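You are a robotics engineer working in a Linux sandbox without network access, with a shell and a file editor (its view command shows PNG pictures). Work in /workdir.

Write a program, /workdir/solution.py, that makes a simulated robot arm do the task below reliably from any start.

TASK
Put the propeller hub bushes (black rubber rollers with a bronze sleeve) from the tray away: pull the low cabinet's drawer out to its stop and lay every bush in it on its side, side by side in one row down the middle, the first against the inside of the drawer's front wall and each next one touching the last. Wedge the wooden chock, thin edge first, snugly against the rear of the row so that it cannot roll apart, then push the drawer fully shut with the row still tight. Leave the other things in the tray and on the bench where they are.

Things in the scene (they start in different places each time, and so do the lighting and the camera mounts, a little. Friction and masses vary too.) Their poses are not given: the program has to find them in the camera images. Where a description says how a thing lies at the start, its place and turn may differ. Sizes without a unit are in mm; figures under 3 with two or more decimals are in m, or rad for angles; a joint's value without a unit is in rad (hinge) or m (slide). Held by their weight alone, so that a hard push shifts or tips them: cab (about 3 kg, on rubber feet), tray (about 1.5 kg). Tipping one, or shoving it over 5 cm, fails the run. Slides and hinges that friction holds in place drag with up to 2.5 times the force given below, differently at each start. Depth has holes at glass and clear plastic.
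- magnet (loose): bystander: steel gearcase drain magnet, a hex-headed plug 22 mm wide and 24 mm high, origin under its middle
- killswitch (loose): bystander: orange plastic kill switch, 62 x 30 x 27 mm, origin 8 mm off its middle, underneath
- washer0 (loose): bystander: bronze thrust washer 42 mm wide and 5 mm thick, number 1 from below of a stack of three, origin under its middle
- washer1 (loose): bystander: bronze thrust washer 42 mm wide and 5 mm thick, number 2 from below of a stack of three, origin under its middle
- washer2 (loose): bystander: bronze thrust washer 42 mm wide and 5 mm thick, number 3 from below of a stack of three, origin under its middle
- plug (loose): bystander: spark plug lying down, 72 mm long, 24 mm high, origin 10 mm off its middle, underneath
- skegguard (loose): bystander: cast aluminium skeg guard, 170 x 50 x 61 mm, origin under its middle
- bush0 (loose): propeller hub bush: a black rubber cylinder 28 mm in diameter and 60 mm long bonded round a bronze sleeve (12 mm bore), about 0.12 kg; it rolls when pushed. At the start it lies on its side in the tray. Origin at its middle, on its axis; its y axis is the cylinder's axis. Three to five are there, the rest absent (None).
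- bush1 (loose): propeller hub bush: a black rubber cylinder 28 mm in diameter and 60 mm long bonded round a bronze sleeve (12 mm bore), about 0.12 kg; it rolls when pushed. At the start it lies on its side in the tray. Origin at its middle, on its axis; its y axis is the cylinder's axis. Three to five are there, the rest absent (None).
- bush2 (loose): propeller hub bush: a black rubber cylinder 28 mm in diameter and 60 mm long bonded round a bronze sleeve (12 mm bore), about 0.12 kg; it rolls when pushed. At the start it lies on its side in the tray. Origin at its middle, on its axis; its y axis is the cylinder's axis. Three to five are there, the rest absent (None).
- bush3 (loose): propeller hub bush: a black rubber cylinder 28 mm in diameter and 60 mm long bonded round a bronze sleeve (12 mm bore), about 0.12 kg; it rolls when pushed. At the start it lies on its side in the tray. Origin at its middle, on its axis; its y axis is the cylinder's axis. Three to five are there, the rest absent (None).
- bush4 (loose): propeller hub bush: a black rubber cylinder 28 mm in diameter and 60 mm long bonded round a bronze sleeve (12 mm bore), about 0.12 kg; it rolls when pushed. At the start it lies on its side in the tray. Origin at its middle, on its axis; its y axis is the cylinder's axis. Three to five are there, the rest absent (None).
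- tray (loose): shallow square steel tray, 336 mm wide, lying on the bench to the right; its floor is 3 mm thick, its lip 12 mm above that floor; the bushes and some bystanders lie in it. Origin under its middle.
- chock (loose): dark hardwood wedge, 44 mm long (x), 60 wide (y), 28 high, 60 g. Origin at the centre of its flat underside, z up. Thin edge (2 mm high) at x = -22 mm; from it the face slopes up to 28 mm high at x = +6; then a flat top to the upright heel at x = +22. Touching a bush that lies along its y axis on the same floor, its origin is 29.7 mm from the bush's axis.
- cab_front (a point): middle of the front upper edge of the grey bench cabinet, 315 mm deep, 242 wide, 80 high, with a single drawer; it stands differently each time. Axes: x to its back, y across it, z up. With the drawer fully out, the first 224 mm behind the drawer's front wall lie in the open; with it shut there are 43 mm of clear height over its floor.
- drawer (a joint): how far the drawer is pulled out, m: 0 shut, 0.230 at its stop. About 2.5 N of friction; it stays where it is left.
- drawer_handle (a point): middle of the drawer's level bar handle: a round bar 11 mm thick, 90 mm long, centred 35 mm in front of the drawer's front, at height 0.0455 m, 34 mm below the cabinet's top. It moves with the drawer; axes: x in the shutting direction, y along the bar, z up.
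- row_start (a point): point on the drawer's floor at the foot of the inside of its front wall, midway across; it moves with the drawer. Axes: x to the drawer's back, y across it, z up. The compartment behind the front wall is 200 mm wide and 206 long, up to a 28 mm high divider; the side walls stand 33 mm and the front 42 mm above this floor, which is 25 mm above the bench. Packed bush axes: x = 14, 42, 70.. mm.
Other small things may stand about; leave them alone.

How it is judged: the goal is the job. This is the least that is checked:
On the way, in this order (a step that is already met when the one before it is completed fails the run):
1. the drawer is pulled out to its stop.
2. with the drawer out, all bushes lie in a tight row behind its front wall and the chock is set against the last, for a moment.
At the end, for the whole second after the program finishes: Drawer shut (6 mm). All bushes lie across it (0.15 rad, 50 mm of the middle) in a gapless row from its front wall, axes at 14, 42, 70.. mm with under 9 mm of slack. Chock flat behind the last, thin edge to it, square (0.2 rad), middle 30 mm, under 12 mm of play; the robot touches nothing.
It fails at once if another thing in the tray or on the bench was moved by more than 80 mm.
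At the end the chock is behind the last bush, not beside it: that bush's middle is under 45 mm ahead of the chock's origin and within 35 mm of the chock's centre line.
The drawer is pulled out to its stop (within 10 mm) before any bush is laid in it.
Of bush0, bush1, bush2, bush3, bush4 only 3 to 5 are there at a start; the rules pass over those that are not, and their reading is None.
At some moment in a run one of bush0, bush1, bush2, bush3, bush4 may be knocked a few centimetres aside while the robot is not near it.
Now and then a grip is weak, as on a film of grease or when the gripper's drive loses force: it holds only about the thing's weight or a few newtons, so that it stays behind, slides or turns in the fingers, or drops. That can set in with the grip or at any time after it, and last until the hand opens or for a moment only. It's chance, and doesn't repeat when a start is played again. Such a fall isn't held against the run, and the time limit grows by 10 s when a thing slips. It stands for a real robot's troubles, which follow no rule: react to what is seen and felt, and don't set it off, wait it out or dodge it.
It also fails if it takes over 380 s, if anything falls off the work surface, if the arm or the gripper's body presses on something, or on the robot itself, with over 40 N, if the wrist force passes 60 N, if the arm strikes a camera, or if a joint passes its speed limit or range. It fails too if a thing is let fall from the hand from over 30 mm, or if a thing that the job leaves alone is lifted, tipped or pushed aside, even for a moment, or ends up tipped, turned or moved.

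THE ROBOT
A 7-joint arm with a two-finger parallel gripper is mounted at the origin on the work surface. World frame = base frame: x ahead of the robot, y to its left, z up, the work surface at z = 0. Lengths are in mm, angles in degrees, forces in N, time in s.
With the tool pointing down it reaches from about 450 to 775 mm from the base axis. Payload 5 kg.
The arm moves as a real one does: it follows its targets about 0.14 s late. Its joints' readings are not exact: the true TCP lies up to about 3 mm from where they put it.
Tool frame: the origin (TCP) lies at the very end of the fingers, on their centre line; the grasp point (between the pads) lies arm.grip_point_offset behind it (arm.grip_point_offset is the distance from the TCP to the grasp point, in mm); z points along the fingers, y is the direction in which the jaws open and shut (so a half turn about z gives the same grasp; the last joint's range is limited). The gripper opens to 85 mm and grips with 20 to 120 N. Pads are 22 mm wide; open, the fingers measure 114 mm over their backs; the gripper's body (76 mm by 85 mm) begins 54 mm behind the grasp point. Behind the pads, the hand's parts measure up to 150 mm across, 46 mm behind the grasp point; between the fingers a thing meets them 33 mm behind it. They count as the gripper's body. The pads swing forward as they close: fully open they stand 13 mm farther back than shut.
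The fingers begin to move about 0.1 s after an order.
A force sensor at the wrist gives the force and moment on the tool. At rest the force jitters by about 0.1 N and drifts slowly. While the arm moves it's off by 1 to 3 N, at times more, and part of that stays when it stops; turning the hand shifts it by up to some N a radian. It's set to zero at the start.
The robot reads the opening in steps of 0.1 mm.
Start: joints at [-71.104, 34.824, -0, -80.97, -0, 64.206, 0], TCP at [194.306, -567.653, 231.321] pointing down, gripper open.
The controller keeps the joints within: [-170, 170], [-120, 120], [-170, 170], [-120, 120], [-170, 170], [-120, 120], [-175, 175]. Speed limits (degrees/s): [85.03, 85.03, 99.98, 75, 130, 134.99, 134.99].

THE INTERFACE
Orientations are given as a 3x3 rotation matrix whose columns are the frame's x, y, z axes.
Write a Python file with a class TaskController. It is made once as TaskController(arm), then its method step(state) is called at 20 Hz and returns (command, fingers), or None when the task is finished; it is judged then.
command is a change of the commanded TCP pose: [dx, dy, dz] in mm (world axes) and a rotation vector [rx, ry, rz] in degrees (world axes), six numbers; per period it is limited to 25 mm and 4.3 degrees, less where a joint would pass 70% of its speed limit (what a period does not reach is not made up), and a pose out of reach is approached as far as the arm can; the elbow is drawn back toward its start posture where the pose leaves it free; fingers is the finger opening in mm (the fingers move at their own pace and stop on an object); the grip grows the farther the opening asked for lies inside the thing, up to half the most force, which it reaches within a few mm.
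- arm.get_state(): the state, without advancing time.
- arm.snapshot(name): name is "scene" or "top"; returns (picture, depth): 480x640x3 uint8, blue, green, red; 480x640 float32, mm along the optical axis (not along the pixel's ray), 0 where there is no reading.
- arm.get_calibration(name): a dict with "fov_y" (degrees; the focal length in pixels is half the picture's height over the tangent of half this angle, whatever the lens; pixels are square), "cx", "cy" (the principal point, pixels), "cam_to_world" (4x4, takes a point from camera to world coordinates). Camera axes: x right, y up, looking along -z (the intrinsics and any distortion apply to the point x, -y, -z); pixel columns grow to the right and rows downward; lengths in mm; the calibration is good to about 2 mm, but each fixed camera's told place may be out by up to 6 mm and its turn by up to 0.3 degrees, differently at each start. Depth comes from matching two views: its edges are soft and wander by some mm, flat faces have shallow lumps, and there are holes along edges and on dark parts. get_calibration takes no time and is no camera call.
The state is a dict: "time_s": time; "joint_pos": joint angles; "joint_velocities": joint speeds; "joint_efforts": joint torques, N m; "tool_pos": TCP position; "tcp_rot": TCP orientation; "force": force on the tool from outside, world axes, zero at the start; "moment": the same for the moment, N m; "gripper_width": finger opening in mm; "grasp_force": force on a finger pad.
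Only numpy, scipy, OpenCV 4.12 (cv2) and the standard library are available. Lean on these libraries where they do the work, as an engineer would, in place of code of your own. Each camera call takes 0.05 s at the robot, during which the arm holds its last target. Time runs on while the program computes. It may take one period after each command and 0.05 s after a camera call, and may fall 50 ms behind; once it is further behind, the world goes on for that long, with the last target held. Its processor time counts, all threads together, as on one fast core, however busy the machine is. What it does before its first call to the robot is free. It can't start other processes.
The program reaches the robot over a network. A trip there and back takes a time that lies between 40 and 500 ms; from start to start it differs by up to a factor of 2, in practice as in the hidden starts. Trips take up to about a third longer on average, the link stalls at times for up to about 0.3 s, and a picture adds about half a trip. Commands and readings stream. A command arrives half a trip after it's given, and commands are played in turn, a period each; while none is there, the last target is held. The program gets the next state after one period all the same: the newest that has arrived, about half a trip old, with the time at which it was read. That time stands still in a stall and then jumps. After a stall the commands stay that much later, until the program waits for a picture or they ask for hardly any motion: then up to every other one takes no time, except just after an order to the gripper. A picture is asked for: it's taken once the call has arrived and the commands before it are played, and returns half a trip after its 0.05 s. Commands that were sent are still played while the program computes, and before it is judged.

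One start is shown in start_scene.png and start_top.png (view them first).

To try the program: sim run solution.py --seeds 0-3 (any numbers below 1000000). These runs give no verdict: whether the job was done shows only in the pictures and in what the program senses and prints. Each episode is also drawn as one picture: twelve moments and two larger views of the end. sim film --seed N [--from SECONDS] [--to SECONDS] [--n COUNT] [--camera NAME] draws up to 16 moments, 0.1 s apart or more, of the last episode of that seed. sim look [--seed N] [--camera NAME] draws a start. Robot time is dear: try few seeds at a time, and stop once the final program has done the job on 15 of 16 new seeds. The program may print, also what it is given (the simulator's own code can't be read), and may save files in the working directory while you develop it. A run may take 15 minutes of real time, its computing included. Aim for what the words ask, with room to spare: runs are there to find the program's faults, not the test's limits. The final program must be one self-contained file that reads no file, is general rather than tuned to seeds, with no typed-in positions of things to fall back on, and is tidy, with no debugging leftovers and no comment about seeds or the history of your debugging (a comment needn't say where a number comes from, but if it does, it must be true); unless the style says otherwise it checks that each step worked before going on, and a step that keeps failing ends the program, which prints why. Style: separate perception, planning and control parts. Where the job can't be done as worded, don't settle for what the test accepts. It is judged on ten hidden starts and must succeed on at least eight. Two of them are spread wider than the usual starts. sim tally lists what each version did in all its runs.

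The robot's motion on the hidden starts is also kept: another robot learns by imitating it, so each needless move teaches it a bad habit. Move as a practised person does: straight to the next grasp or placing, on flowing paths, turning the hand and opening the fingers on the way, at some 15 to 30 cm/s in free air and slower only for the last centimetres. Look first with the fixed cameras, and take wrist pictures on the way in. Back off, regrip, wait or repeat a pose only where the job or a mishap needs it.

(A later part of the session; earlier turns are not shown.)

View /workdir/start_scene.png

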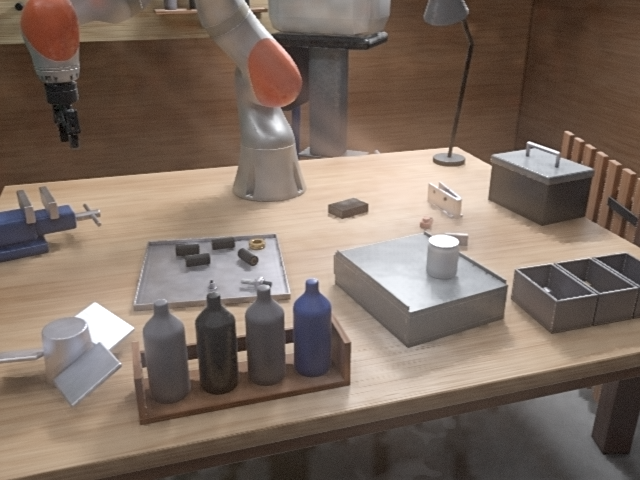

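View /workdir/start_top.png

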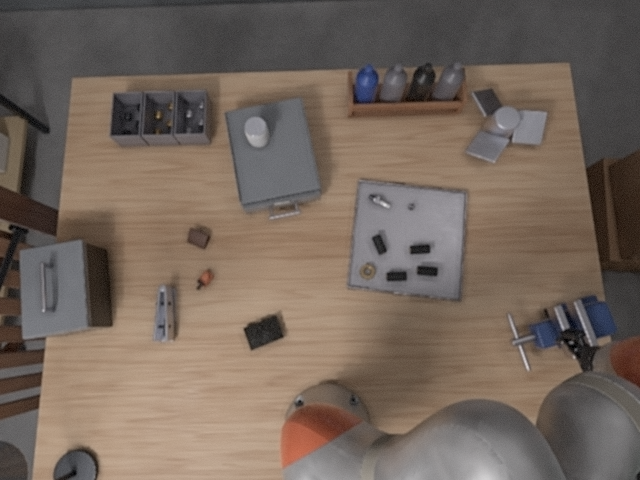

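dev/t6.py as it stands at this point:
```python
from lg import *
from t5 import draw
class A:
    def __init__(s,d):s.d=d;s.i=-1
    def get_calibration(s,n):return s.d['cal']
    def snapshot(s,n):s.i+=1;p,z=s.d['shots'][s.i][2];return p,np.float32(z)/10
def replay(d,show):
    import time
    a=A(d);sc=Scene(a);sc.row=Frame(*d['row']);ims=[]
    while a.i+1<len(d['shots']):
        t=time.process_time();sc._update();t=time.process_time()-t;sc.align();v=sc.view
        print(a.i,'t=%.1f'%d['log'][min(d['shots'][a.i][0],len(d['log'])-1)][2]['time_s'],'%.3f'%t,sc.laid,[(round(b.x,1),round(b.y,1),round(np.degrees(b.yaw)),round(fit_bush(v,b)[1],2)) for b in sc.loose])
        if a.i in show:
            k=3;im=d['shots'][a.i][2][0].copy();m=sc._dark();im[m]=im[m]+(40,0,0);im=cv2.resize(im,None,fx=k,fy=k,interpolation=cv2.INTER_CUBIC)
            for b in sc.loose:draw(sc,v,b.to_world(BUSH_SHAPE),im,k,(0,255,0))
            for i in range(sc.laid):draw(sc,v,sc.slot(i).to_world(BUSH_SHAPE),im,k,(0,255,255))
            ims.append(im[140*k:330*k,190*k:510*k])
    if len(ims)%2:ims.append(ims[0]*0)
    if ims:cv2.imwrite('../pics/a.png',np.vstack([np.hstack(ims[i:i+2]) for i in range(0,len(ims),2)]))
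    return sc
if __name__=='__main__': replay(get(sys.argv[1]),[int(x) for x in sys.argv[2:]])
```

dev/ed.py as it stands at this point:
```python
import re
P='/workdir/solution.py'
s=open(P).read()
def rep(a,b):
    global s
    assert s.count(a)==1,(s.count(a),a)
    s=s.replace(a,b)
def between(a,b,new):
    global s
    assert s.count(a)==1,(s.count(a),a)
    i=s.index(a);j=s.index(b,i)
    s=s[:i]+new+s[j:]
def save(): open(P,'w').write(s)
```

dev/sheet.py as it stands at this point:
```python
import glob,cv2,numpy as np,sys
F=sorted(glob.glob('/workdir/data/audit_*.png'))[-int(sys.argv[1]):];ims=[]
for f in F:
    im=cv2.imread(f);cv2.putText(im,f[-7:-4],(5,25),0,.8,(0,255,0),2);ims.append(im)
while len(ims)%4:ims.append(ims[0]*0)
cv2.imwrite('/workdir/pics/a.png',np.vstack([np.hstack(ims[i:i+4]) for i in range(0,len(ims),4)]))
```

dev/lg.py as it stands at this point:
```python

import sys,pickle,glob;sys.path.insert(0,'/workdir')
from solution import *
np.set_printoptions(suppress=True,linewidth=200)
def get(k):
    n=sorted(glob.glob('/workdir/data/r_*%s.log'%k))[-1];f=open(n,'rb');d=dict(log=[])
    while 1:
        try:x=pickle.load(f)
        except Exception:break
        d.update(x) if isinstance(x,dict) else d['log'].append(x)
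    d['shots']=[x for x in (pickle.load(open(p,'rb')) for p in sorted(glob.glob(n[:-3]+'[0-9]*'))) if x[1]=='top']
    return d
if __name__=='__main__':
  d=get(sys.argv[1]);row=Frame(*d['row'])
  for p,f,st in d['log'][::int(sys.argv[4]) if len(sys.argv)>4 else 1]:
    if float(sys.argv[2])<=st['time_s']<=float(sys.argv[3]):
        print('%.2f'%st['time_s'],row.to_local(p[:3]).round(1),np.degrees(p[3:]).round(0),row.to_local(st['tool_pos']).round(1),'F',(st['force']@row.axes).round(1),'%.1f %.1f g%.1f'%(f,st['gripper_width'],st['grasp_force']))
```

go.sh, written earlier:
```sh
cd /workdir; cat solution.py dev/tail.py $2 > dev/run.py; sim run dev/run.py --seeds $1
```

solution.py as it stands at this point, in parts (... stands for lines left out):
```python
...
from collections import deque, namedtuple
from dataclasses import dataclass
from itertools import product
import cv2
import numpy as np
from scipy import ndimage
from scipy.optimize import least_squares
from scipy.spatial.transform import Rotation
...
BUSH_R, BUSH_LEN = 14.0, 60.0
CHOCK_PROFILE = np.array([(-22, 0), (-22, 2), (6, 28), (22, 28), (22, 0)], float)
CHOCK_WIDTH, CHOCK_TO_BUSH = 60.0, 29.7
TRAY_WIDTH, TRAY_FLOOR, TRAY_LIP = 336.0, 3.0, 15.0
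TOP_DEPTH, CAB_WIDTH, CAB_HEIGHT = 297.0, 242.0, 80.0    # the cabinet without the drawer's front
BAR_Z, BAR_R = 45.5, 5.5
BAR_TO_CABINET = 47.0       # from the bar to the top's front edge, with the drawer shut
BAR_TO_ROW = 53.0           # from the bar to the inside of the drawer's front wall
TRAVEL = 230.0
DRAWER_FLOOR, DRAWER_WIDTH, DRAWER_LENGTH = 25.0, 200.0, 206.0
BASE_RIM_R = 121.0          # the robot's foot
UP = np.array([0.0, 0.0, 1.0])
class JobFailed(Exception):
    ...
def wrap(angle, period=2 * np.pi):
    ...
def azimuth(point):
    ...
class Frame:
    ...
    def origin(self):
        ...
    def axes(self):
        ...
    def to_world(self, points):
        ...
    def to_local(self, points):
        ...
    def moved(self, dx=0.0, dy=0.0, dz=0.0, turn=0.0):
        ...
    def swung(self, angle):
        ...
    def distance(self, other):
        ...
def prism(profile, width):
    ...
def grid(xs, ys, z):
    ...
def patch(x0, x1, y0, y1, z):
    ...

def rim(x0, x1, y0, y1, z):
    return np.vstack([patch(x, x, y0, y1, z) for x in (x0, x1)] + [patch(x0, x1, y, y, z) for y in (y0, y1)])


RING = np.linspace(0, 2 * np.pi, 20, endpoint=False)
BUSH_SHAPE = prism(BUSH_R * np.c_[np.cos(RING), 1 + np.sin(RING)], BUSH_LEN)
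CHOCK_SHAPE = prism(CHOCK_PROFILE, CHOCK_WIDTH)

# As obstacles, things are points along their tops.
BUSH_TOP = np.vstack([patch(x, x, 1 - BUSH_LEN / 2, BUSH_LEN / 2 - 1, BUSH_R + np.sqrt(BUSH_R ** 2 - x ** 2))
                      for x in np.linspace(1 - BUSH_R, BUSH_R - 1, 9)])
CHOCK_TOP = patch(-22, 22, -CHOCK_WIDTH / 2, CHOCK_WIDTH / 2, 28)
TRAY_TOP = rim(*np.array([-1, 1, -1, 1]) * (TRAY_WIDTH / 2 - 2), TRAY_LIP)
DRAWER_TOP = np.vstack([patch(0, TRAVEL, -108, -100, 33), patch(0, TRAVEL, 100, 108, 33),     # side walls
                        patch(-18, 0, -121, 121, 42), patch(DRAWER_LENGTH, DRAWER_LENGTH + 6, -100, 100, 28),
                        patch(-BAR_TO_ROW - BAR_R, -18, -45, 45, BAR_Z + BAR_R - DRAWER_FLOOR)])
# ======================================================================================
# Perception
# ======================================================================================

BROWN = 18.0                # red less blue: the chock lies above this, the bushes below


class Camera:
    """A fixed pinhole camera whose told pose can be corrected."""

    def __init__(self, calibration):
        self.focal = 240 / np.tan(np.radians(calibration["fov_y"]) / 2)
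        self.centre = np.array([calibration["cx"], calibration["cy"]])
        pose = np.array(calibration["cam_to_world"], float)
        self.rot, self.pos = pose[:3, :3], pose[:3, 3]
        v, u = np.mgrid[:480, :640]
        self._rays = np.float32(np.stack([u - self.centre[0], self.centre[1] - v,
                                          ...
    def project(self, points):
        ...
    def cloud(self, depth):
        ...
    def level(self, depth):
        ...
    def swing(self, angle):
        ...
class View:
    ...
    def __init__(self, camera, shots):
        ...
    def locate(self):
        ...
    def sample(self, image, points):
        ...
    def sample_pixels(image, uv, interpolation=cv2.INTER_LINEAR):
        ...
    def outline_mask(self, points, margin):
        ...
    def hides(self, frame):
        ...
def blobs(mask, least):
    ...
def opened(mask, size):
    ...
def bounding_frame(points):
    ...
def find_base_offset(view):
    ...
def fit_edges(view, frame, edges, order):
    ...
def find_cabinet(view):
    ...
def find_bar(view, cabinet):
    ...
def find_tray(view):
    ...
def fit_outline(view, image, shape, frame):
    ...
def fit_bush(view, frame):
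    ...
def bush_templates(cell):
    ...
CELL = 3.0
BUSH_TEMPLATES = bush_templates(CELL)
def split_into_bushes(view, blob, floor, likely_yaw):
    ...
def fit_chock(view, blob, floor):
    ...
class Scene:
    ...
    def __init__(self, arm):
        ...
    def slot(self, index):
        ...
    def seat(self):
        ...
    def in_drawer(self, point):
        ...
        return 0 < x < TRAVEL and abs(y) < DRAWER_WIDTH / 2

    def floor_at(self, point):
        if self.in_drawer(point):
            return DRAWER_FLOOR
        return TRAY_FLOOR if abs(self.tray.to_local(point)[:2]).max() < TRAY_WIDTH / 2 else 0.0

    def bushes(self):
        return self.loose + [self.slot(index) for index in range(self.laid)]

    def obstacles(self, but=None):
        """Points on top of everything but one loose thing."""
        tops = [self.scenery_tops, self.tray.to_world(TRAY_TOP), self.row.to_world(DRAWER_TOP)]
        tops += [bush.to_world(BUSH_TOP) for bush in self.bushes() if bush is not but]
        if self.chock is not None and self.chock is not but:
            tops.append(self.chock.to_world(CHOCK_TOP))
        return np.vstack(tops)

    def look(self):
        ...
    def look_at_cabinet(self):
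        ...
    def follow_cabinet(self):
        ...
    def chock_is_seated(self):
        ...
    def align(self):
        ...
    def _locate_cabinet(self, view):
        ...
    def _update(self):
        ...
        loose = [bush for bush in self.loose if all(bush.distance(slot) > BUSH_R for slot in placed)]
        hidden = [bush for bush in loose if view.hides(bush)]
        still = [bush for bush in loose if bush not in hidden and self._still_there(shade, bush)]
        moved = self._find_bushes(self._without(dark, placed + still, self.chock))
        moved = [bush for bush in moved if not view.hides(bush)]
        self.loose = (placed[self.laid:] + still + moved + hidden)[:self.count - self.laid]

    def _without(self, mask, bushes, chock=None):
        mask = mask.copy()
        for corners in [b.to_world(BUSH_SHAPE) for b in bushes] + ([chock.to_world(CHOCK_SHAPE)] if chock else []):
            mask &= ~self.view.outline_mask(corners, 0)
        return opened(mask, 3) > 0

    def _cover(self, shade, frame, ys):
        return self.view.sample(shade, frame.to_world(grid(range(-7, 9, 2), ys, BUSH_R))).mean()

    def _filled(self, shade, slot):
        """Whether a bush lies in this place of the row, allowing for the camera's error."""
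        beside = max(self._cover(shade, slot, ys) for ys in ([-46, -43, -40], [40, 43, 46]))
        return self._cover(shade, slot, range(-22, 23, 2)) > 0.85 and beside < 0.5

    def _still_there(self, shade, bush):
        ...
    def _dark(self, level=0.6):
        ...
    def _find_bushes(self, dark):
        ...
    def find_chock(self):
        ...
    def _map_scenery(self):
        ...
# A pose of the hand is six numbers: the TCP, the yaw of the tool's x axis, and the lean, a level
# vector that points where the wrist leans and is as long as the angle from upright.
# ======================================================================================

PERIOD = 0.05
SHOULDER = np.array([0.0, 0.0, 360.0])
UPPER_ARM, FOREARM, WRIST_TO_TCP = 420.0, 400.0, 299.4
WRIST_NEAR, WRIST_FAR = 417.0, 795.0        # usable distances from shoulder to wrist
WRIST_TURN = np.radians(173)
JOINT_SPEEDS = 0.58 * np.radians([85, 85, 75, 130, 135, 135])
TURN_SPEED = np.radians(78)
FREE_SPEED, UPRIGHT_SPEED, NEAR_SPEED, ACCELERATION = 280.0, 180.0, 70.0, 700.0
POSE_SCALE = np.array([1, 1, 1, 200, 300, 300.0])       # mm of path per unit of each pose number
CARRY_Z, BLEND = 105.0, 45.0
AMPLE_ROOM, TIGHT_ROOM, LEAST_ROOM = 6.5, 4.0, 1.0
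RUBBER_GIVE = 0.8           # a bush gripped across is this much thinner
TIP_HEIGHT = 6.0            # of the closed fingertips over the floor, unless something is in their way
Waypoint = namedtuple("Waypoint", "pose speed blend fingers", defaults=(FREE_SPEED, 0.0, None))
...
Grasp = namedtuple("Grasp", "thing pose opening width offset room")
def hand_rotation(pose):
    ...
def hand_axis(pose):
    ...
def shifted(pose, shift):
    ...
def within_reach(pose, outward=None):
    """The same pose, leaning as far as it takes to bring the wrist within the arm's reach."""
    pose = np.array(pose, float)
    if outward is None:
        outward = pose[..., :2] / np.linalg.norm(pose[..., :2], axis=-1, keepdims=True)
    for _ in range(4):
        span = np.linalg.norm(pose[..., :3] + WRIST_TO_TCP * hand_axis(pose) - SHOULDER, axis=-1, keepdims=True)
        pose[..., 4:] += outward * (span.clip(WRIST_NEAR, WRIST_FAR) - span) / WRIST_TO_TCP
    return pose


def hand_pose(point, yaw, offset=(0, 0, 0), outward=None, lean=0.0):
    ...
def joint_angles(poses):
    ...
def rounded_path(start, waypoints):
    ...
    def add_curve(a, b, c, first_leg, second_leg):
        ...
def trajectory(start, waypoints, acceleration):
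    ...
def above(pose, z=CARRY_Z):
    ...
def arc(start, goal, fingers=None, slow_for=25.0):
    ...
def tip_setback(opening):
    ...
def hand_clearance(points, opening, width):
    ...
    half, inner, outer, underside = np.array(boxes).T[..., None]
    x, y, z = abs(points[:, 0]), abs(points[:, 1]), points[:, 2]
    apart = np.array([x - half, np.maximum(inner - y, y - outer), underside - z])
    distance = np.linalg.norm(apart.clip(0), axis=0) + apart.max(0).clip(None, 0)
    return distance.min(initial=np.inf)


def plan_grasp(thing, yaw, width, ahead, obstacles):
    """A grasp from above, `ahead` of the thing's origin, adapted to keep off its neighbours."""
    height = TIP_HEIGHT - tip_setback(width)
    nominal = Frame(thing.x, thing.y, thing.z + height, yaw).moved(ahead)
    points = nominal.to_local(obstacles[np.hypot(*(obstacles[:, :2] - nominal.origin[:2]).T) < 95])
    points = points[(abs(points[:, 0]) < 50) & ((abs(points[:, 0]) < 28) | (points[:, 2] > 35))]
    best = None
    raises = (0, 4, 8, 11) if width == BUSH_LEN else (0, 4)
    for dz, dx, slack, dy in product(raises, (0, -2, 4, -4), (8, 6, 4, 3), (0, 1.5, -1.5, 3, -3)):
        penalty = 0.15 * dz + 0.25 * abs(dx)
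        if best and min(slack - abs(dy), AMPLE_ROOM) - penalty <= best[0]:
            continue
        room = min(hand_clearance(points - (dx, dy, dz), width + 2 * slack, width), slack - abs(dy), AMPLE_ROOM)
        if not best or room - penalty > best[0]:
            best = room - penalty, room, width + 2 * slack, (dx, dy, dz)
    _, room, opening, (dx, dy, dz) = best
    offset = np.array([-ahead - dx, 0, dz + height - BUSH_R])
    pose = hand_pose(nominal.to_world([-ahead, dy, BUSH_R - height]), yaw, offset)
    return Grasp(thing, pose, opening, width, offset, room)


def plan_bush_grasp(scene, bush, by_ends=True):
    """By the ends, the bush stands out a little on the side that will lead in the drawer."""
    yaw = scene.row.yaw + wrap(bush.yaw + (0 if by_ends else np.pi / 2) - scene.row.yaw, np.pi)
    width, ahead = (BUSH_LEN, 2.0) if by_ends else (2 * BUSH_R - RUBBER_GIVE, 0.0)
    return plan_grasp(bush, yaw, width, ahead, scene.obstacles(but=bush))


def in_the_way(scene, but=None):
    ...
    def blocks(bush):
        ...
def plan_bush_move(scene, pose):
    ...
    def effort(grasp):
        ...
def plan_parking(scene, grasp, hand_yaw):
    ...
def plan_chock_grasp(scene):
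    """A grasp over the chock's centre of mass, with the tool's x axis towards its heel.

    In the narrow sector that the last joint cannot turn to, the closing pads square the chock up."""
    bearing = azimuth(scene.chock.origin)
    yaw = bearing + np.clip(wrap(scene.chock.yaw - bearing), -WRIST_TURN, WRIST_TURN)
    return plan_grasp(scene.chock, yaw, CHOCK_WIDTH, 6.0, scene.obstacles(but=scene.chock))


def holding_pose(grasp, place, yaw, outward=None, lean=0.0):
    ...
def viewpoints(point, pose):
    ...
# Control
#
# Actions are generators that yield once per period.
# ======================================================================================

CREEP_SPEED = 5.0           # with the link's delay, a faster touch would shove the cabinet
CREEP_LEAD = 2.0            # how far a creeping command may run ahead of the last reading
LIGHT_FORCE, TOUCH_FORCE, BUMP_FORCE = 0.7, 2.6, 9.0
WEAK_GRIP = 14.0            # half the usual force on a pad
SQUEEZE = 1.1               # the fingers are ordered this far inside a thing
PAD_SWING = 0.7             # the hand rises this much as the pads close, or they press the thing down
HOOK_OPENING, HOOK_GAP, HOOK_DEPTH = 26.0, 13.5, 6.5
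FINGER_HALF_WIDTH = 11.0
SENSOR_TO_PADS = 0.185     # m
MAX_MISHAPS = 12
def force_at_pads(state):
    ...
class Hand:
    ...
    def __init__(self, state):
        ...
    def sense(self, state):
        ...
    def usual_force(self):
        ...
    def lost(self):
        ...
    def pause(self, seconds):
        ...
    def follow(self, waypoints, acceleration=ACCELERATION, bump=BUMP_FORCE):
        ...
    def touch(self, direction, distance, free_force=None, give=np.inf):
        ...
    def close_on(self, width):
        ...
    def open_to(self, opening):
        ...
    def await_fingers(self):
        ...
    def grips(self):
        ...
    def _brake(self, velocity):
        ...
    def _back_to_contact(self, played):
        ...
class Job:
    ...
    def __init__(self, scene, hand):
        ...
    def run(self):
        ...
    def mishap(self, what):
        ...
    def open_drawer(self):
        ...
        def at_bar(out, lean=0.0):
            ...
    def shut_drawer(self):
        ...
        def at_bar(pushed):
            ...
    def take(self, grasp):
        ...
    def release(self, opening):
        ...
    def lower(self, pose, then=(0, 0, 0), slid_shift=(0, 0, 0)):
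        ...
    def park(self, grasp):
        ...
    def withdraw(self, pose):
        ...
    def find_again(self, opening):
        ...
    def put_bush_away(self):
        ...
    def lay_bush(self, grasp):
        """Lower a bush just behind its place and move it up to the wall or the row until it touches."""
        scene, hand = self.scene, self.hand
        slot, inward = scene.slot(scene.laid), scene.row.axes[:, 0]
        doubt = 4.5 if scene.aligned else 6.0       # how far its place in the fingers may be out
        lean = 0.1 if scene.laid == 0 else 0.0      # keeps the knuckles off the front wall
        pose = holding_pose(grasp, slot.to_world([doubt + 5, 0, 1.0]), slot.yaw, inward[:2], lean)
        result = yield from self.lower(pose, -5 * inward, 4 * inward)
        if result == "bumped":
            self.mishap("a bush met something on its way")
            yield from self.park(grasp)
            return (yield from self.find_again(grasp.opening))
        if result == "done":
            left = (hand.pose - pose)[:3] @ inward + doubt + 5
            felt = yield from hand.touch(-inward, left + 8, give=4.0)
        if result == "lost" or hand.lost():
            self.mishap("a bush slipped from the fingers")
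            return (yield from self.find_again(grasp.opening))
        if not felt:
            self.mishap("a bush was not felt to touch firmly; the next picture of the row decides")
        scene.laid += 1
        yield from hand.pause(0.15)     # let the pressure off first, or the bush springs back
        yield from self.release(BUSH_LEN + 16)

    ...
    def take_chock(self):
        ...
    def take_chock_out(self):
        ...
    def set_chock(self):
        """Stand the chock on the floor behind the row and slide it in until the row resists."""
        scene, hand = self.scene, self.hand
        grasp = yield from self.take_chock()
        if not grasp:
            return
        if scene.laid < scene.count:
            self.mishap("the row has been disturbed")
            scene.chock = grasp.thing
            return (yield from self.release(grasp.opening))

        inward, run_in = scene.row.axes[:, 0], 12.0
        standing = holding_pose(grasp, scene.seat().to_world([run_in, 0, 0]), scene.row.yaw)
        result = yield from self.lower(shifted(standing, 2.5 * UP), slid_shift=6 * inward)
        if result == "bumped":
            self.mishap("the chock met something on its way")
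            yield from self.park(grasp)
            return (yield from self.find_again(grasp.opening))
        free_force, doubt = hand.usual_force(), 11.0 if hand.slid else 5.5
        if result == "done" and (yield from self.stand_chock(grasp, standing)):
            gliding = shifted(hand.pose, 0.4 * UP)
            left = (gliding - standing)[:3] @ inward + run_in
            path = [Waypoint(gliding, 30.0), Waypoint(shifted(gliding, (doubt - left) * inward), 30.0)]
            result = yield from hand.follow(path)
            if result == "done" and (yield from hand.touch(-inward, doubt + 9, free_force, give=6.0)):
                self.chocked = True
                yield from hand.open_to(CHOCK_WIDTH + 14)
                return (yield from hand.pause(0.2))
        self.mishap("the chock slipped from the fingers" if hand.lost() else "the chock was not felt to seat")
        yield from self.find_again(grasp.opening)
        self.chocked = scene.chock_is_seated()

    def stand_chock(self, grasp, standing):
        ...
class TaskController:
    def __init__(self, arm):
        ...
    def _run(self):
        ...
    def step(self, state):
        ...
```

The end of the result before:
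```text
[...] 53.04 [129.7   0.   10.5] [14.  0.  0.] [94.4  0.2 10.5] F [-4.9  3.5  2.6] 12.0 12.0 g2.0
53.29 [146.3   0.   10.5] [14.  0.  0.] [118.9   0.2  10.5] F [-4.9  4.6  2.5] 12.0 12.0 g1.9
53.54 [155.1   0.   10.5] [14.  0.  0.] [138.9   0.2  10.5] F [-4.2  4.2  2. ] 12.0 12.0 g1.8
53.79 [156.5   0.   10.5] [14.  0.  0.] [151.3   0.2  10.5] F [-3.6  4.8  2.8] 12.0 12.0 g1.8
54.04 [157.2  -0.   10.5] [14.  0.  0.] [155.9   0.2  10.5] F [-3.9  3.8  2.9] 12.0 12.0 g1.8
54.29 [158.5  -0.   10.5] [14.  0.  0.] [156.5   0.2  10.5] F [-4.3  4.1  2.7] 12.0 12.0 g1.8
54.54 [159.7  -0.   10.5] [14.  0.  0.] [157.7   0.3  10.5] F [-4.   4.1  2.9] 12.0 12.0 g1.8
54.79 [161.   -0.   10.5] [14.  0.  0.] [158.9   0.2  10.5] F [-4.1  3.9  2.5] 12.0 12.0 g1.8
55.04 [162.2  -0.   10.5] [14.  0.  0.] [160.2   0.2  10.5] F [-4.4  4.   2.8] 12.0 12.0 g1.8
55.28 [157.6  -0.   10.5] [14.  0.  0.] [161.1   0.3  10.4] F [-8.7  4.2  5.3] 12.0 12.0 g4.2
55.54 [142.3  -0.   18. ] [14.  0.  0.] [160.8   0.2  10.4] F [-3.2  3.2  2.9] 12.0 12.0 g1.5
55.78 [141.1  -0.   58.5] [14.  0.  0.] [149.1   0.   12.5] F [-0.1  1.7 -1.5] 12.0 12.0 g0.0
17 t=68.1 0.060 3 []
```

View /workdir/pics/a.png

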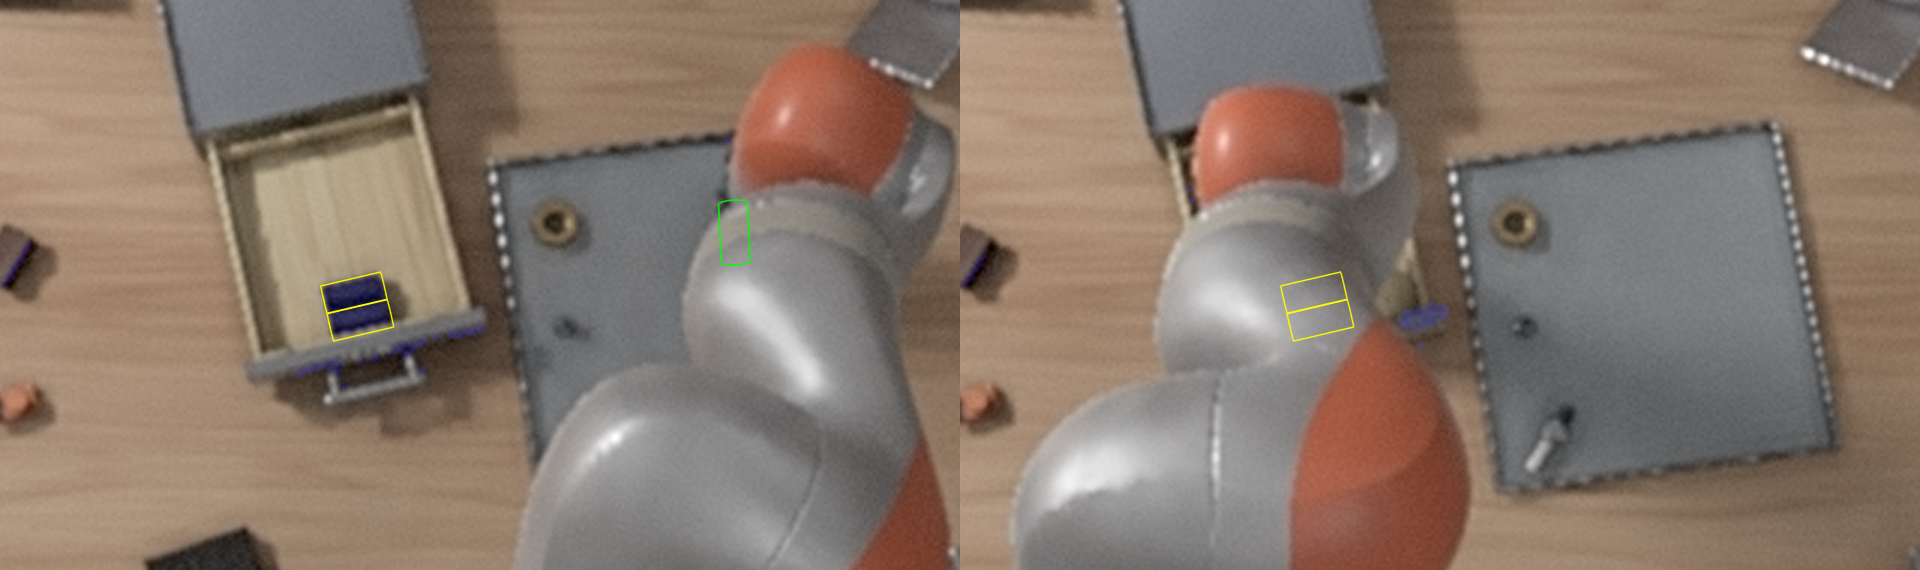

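```bash
cd /workdir/dev; python3 - <<'E'
import numpy as np
np.set_printoptions(suppress=True,precision=2)
D=np.loadtxt('../data/err.txt');D=D[(D[:,6]>-4)]
ps=np.radians(D[:,3]);x,y=D[:,4],D[:,5]
for nm,A in dict(c=np.c_[ps*0+1],cx=np.c_[ps*0+1,-np.cos(ps)],cxy=np.c_[ps*0+1,-np.cos(ps),-np.sin(ps)*y/300],cs=np.c_[ps*0+1,-(np.cos(ps)*(x-290)+np.sin(ps)*y)/300]).items():
    c=np.linalg.lstsq(A,D[:,6],rcond=None)[0];print(nm,c,(D[:,6]-A@c).std())
print(len(D))
E
python3 t6.py 846033 13 17 >/dev/null
```

View /workdir/pics/a.png

```text
c [1.96] 1.9727125544501427
cx [4.67 4.09] 1.2565998969642385
cxy [3.76 3.07 1.24] 1.0184613965151996
cs [2.53 2.03] 1.0870805889299704
26
```

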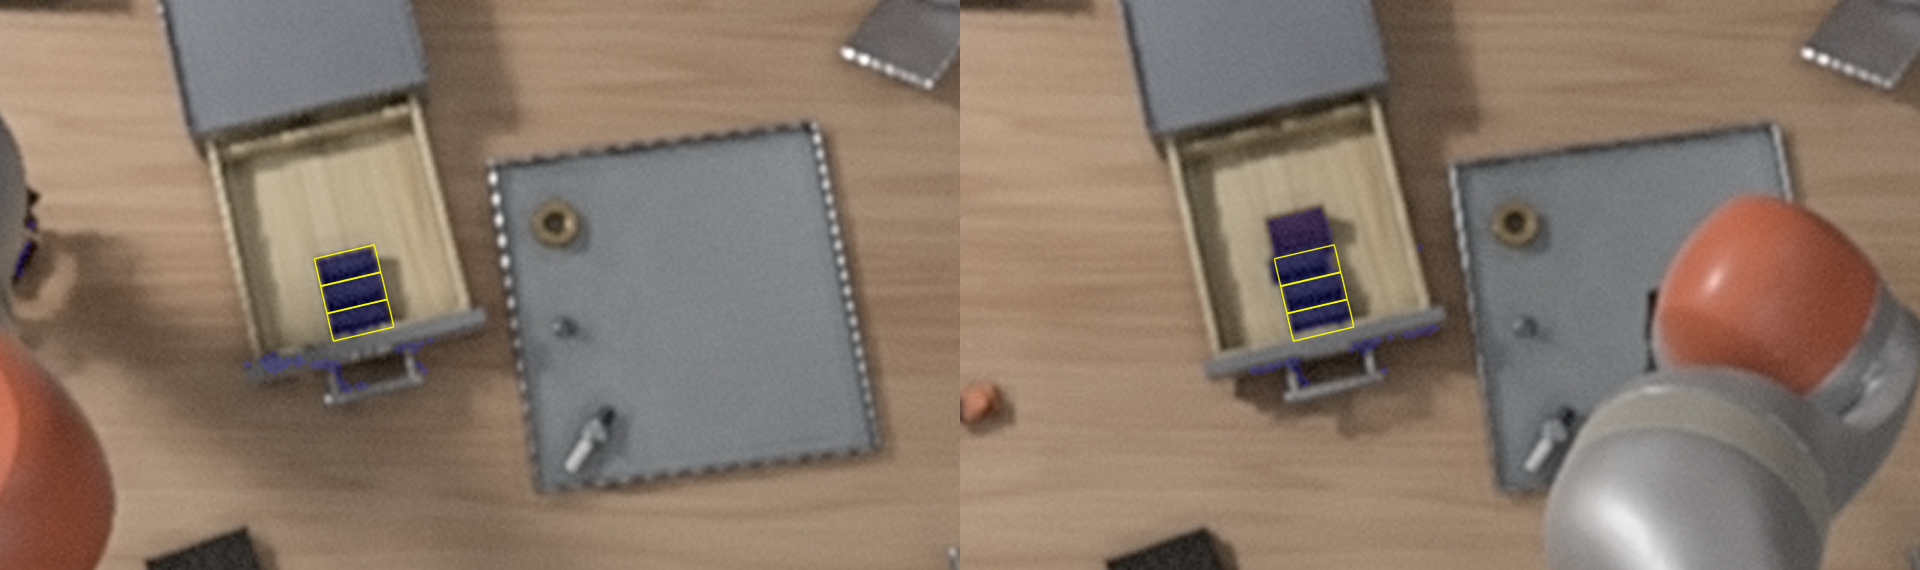

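```bash
cd /workdir/dev; python3 - <<'E'
from ed import *
rep("""    def bushes(self):""",'''    def true_place(self, thing):
        """Outline fits fall a little short, towards the point under the camera."""
        return thing.origin + OUTLINE_SHORTFALL * np.r_[thing.origin[:2] - self.camera.pos[:2], 0]

    def bushes(self):''')
rep("\n\n\nclass Camera:","\nOUTLINE_SHORTFALL = 0.007   # found by comparing seen and touched places\n\n\nclass Camera:")
rep("def plan_grasp(thing, yaw, width, ahead, obstacles):","def plan_grasp(scene, thing, yaw, width, ahead):")
rep("    nominal = Frame(thing.x, thing.y, thing.z + height, yaw).moved(ahead)\n","    nominal = Frame(*scene.true_place(thing), yaw).moved(ahead, dz=height)\n    obstacles = scene.obstacles(but=thing)\n")
rep("plan_grasp(bush, yaw, width, ahead, scene.obstacles(but=bush))","plan_grasp(scene, bush, yaw, width, ahead)")
rep("plan_grasp(scene.chock, yaw, CHOCK_WIDTH, 6.0, scene.obstacles(but=scene.chock))","plan_grasp(scene, scene.chock, yaw, CHOCK_WIDTH, 6.0)")
rep("tops += [bush.to_world(BUSH_TOP) for bush in self.bushes() if bush is not but]","tops += [Frame(*self.true_place(b), b.yaw).to_world(BUSH_TOP) for b in self.bushes() if b is not but]")
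rep("doubt = 4.5 if scene.aligned else 6.0 ","doubt = 5.0 if scene.aligned else 6.5 ")
rep("scene.row.axes[:, 0], 12.0","scene.row.axes[:, 0], 15.0")
rep("slid_shift=6 * inward","slid_shift=4 * inward")
rep("11.0 if hand.slid else 5.5","11.0 if hand.slid else 6.5")
rep("0.7, 2.6, 9.0","0.7, 2.3, 9.0")
between("    def _without(","    def _cover",'''    def _without(self, mask, bushes, chock=None):
        """A mask less these things and less the drawer's front, which looks dark in shadow."""
        shapes = [bush.to_world(BUSH_SHAPE) for bush in bushes]
        shapes += [chock.to_world(CHOCK_SHAPE)] if chock else []
        shapes += [self.row.to_world(DRAWER_FRONT)] if self.row else []
        for corners in shapes:
            mask = mask & ~self.view.outline_mask(corners, 0)
        return opened(mask, 3) > 0

''')
rep("CHOCK_SHAPE = prism(CHOCK_PROFILE, CHOCK_WIDTH)\n","CHOCK_SHAPE = prism(CHOCK_PROFILE, CHOCK_WIDTH)\nDRAWER_FRONT = prism([(-18, -15), (-18, 42), (-3, 42)], CAB_WIDTH)\n")
save()
E
cat > stress1.py <<'E'

WRIST_NEAR=447.
_pc=plan_chock_grasp
def plan_chock_grasp(sc):
    g=_pc(sc);g.pose[3]+=np.radians(7);return g
_pb=Job.put_bush_away
def _pb2(s):
    if not hasattr(s,'did'):
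        s.did=1;sc=s.scene;globals()['WRIST_NEAR']=417.
        g,_=plan_bush_move(sc,s.hand.pose);sc.loose.remove(g.thing)
        yield from s.take(g)
        cs=[sc.tray.moved(a*148,b*131.5,3) for a in(1,-1) for b in(1,-1)]+[sc.tray.moved(a*131.5,b*148,3,np.pi/2) for a in(1,-1) for b in(1,-1)]
        c=min(cs,key=lambda c:c.distance(sc.slot(0))+300*abs(np.sin(c.yaw-sc.row.yaw)))
        yaw=sc.row.yaw+wrap(c.yaw-sc.row.yaw,np.pi)
        yield from s.hand.follow(arc(s.hand.pose,holding_pose(g,c.origin+14*UP,yaw)))
        yield from s.hand.pause(.4)
        yield from s.find_again(66)
    yield from _pb(s)
Job.put_bush_away=_pb2
_sd0=Job.shut_drawer
def _sd3(s):
    globals()['WRIST_NEAR']=447.
    yield from _sd0(s)
Job.shut_drawer=_sd3
E
bash go.sh 3 "dev/stress1.py dev/audit.py"; python3 sheet.py 1; python3 lg.py '' 5.8 9 4
```

```text
seed 3: ran (100.27 s, 0.26 s of it while the program computed)
  peaks (forces smoothed over 0.04 s; joint_speed as a share of its limit): {'wrist_N': 27.16, 'joint_speed': 0.57}
  printed:
    866605; bar -1.4; 7s out -2.2; n 4 cab 602 82 dx 7.6; look5 laid 0 loose 3 -> 4 [0.0, 0.0, 0.0, 161.0] []
     23s out 1.3;(e5.2) align -0.11 deg; 31s out 1.5;(e3.5) 38s out MISS 13.3;41.2 s: a bush was not felt to touch firmly; the next picture of the row decides
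    (e-8.2)
     grasp [ 429. -137.   15.] room 4.9 76.0 [-6.  0. -2.] True
     look13 laid 1 loose 0 -> 2 [] [([41.0, 62.0], -5), ([60.0, 3.0], -1)]
    44.5 s: the row has been disturbed
    
     grasp [451.  52.  35.] room 4.1 39.2 [-0.  0. -4.] False
    48.0 s: a bush has to be set aside first
    
     grasp [422. 106.  31.] room 2.8 39.2 [-0.  0. -8.] False
     54s down MISS 27.0;60.1 s: a bush has to be set aside first
     69s out -0.7;(e5.7) 76s out -0.6;(e5.6)
     grasp [ 429. -137.   15.] room 4.9 76.0 [-6.  0. -2.] True
     81s out 2.0;(e3.0) 90s down 0.9; 91s out -0.5; 97s in -3.6;Stopped: the drawer was not felt to shut, after a push of 222 mm.
     peaks [12, 7, 6, 2, 0, 6, 5, 6, 20, 3, 23]
seed 3 drawn, picture: /workdir/pics/film_32_3.png
1 run
5.97 [23.1  0.  14. ] [-78.   6.   1.] [77.5 -0.  14.2] F [7.  1.4 5. ] 13.5 13.5 g3.3
6.17 [-9.7  0.  14.2] [-78.  12.   3.] [44.5 -0.  14.1] F [ 5.4 -0.7  5.4] 13.5 13.5 g3.1
6.38 [-35.4   0.   14.3] [-78.  17.   4.] [11.4 -0.  14. ] F [6.2 0.9 3.4] 13.5 13.5 g2.9
6.58 [-51.7   0.   14.4] [-78.  20.   4.] [-19.1   0.   14. ] F [5.8 0.6 3.7] 13.5 13.5 g2.6
6.78 [-58.7  -0.   14.5] [-78.  21.   5.] [-41.2   0.   14.2] F [6.7 1.  2.5] 13.5 13.5 g2.4
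6.97 [-59.   -0.   14.5] [-78.  21.   5.] [-54.   -0.   14.4] F [5.8 0.9 5.1] 13.5 13.5 g6.9
7.44 [-54.1  -0.   17.7] [-78.  21.   5.] [-56.3   0.   14.6] F [-5.7  0.8 12.3] 13.5 13.5 g23.0
7.64 [-44.1  -0.1  42.7] [-78.  21.   5.] [-55.7   0.   15. ] F [-5.7  0.4  0.7] 13.5 13.5 g19.0
7.84 [-30.3  -6.8  73.5] [-74.  21.   5.] [-50.6   0.   26.5] F [-1.5 -1.2 -1.3] 76.0 13.5 g0.0
8.04 [-23.6 -27.4  80. ] [-61.  19.   4.] [-38.5  -1.8  55.1] F [-0.2  0.5 -0.2] 76.0 13.5 g0.0
8.24 [-19.4 -49.   80. ] [-48.  17.   4.] [-27.2 -14.8  76.3] F [-0.   0.7  0.8] 76.0 35.5 g0.0
8.44 [-15.1 -70.4  80. ] [-34.  15.   3.] [-22.  -35.6  79.7] F [ 0.3 -0.2  0.4] 76.0 65.1 g0.0
8.64 [-10.9 -91.5  80. ] [-21.  13.   3.] [-17.7 -57.1  79.9] F [-0.5  1.   0. ] 76.0 76.0 g0.0
8.84 [  -6.7 -112.5   80. ] [-8. 11.  2.] [-13.4 -78.3  79.9] F [-1.1  1.  -0.3] 76.0 76.0 g0.0
```

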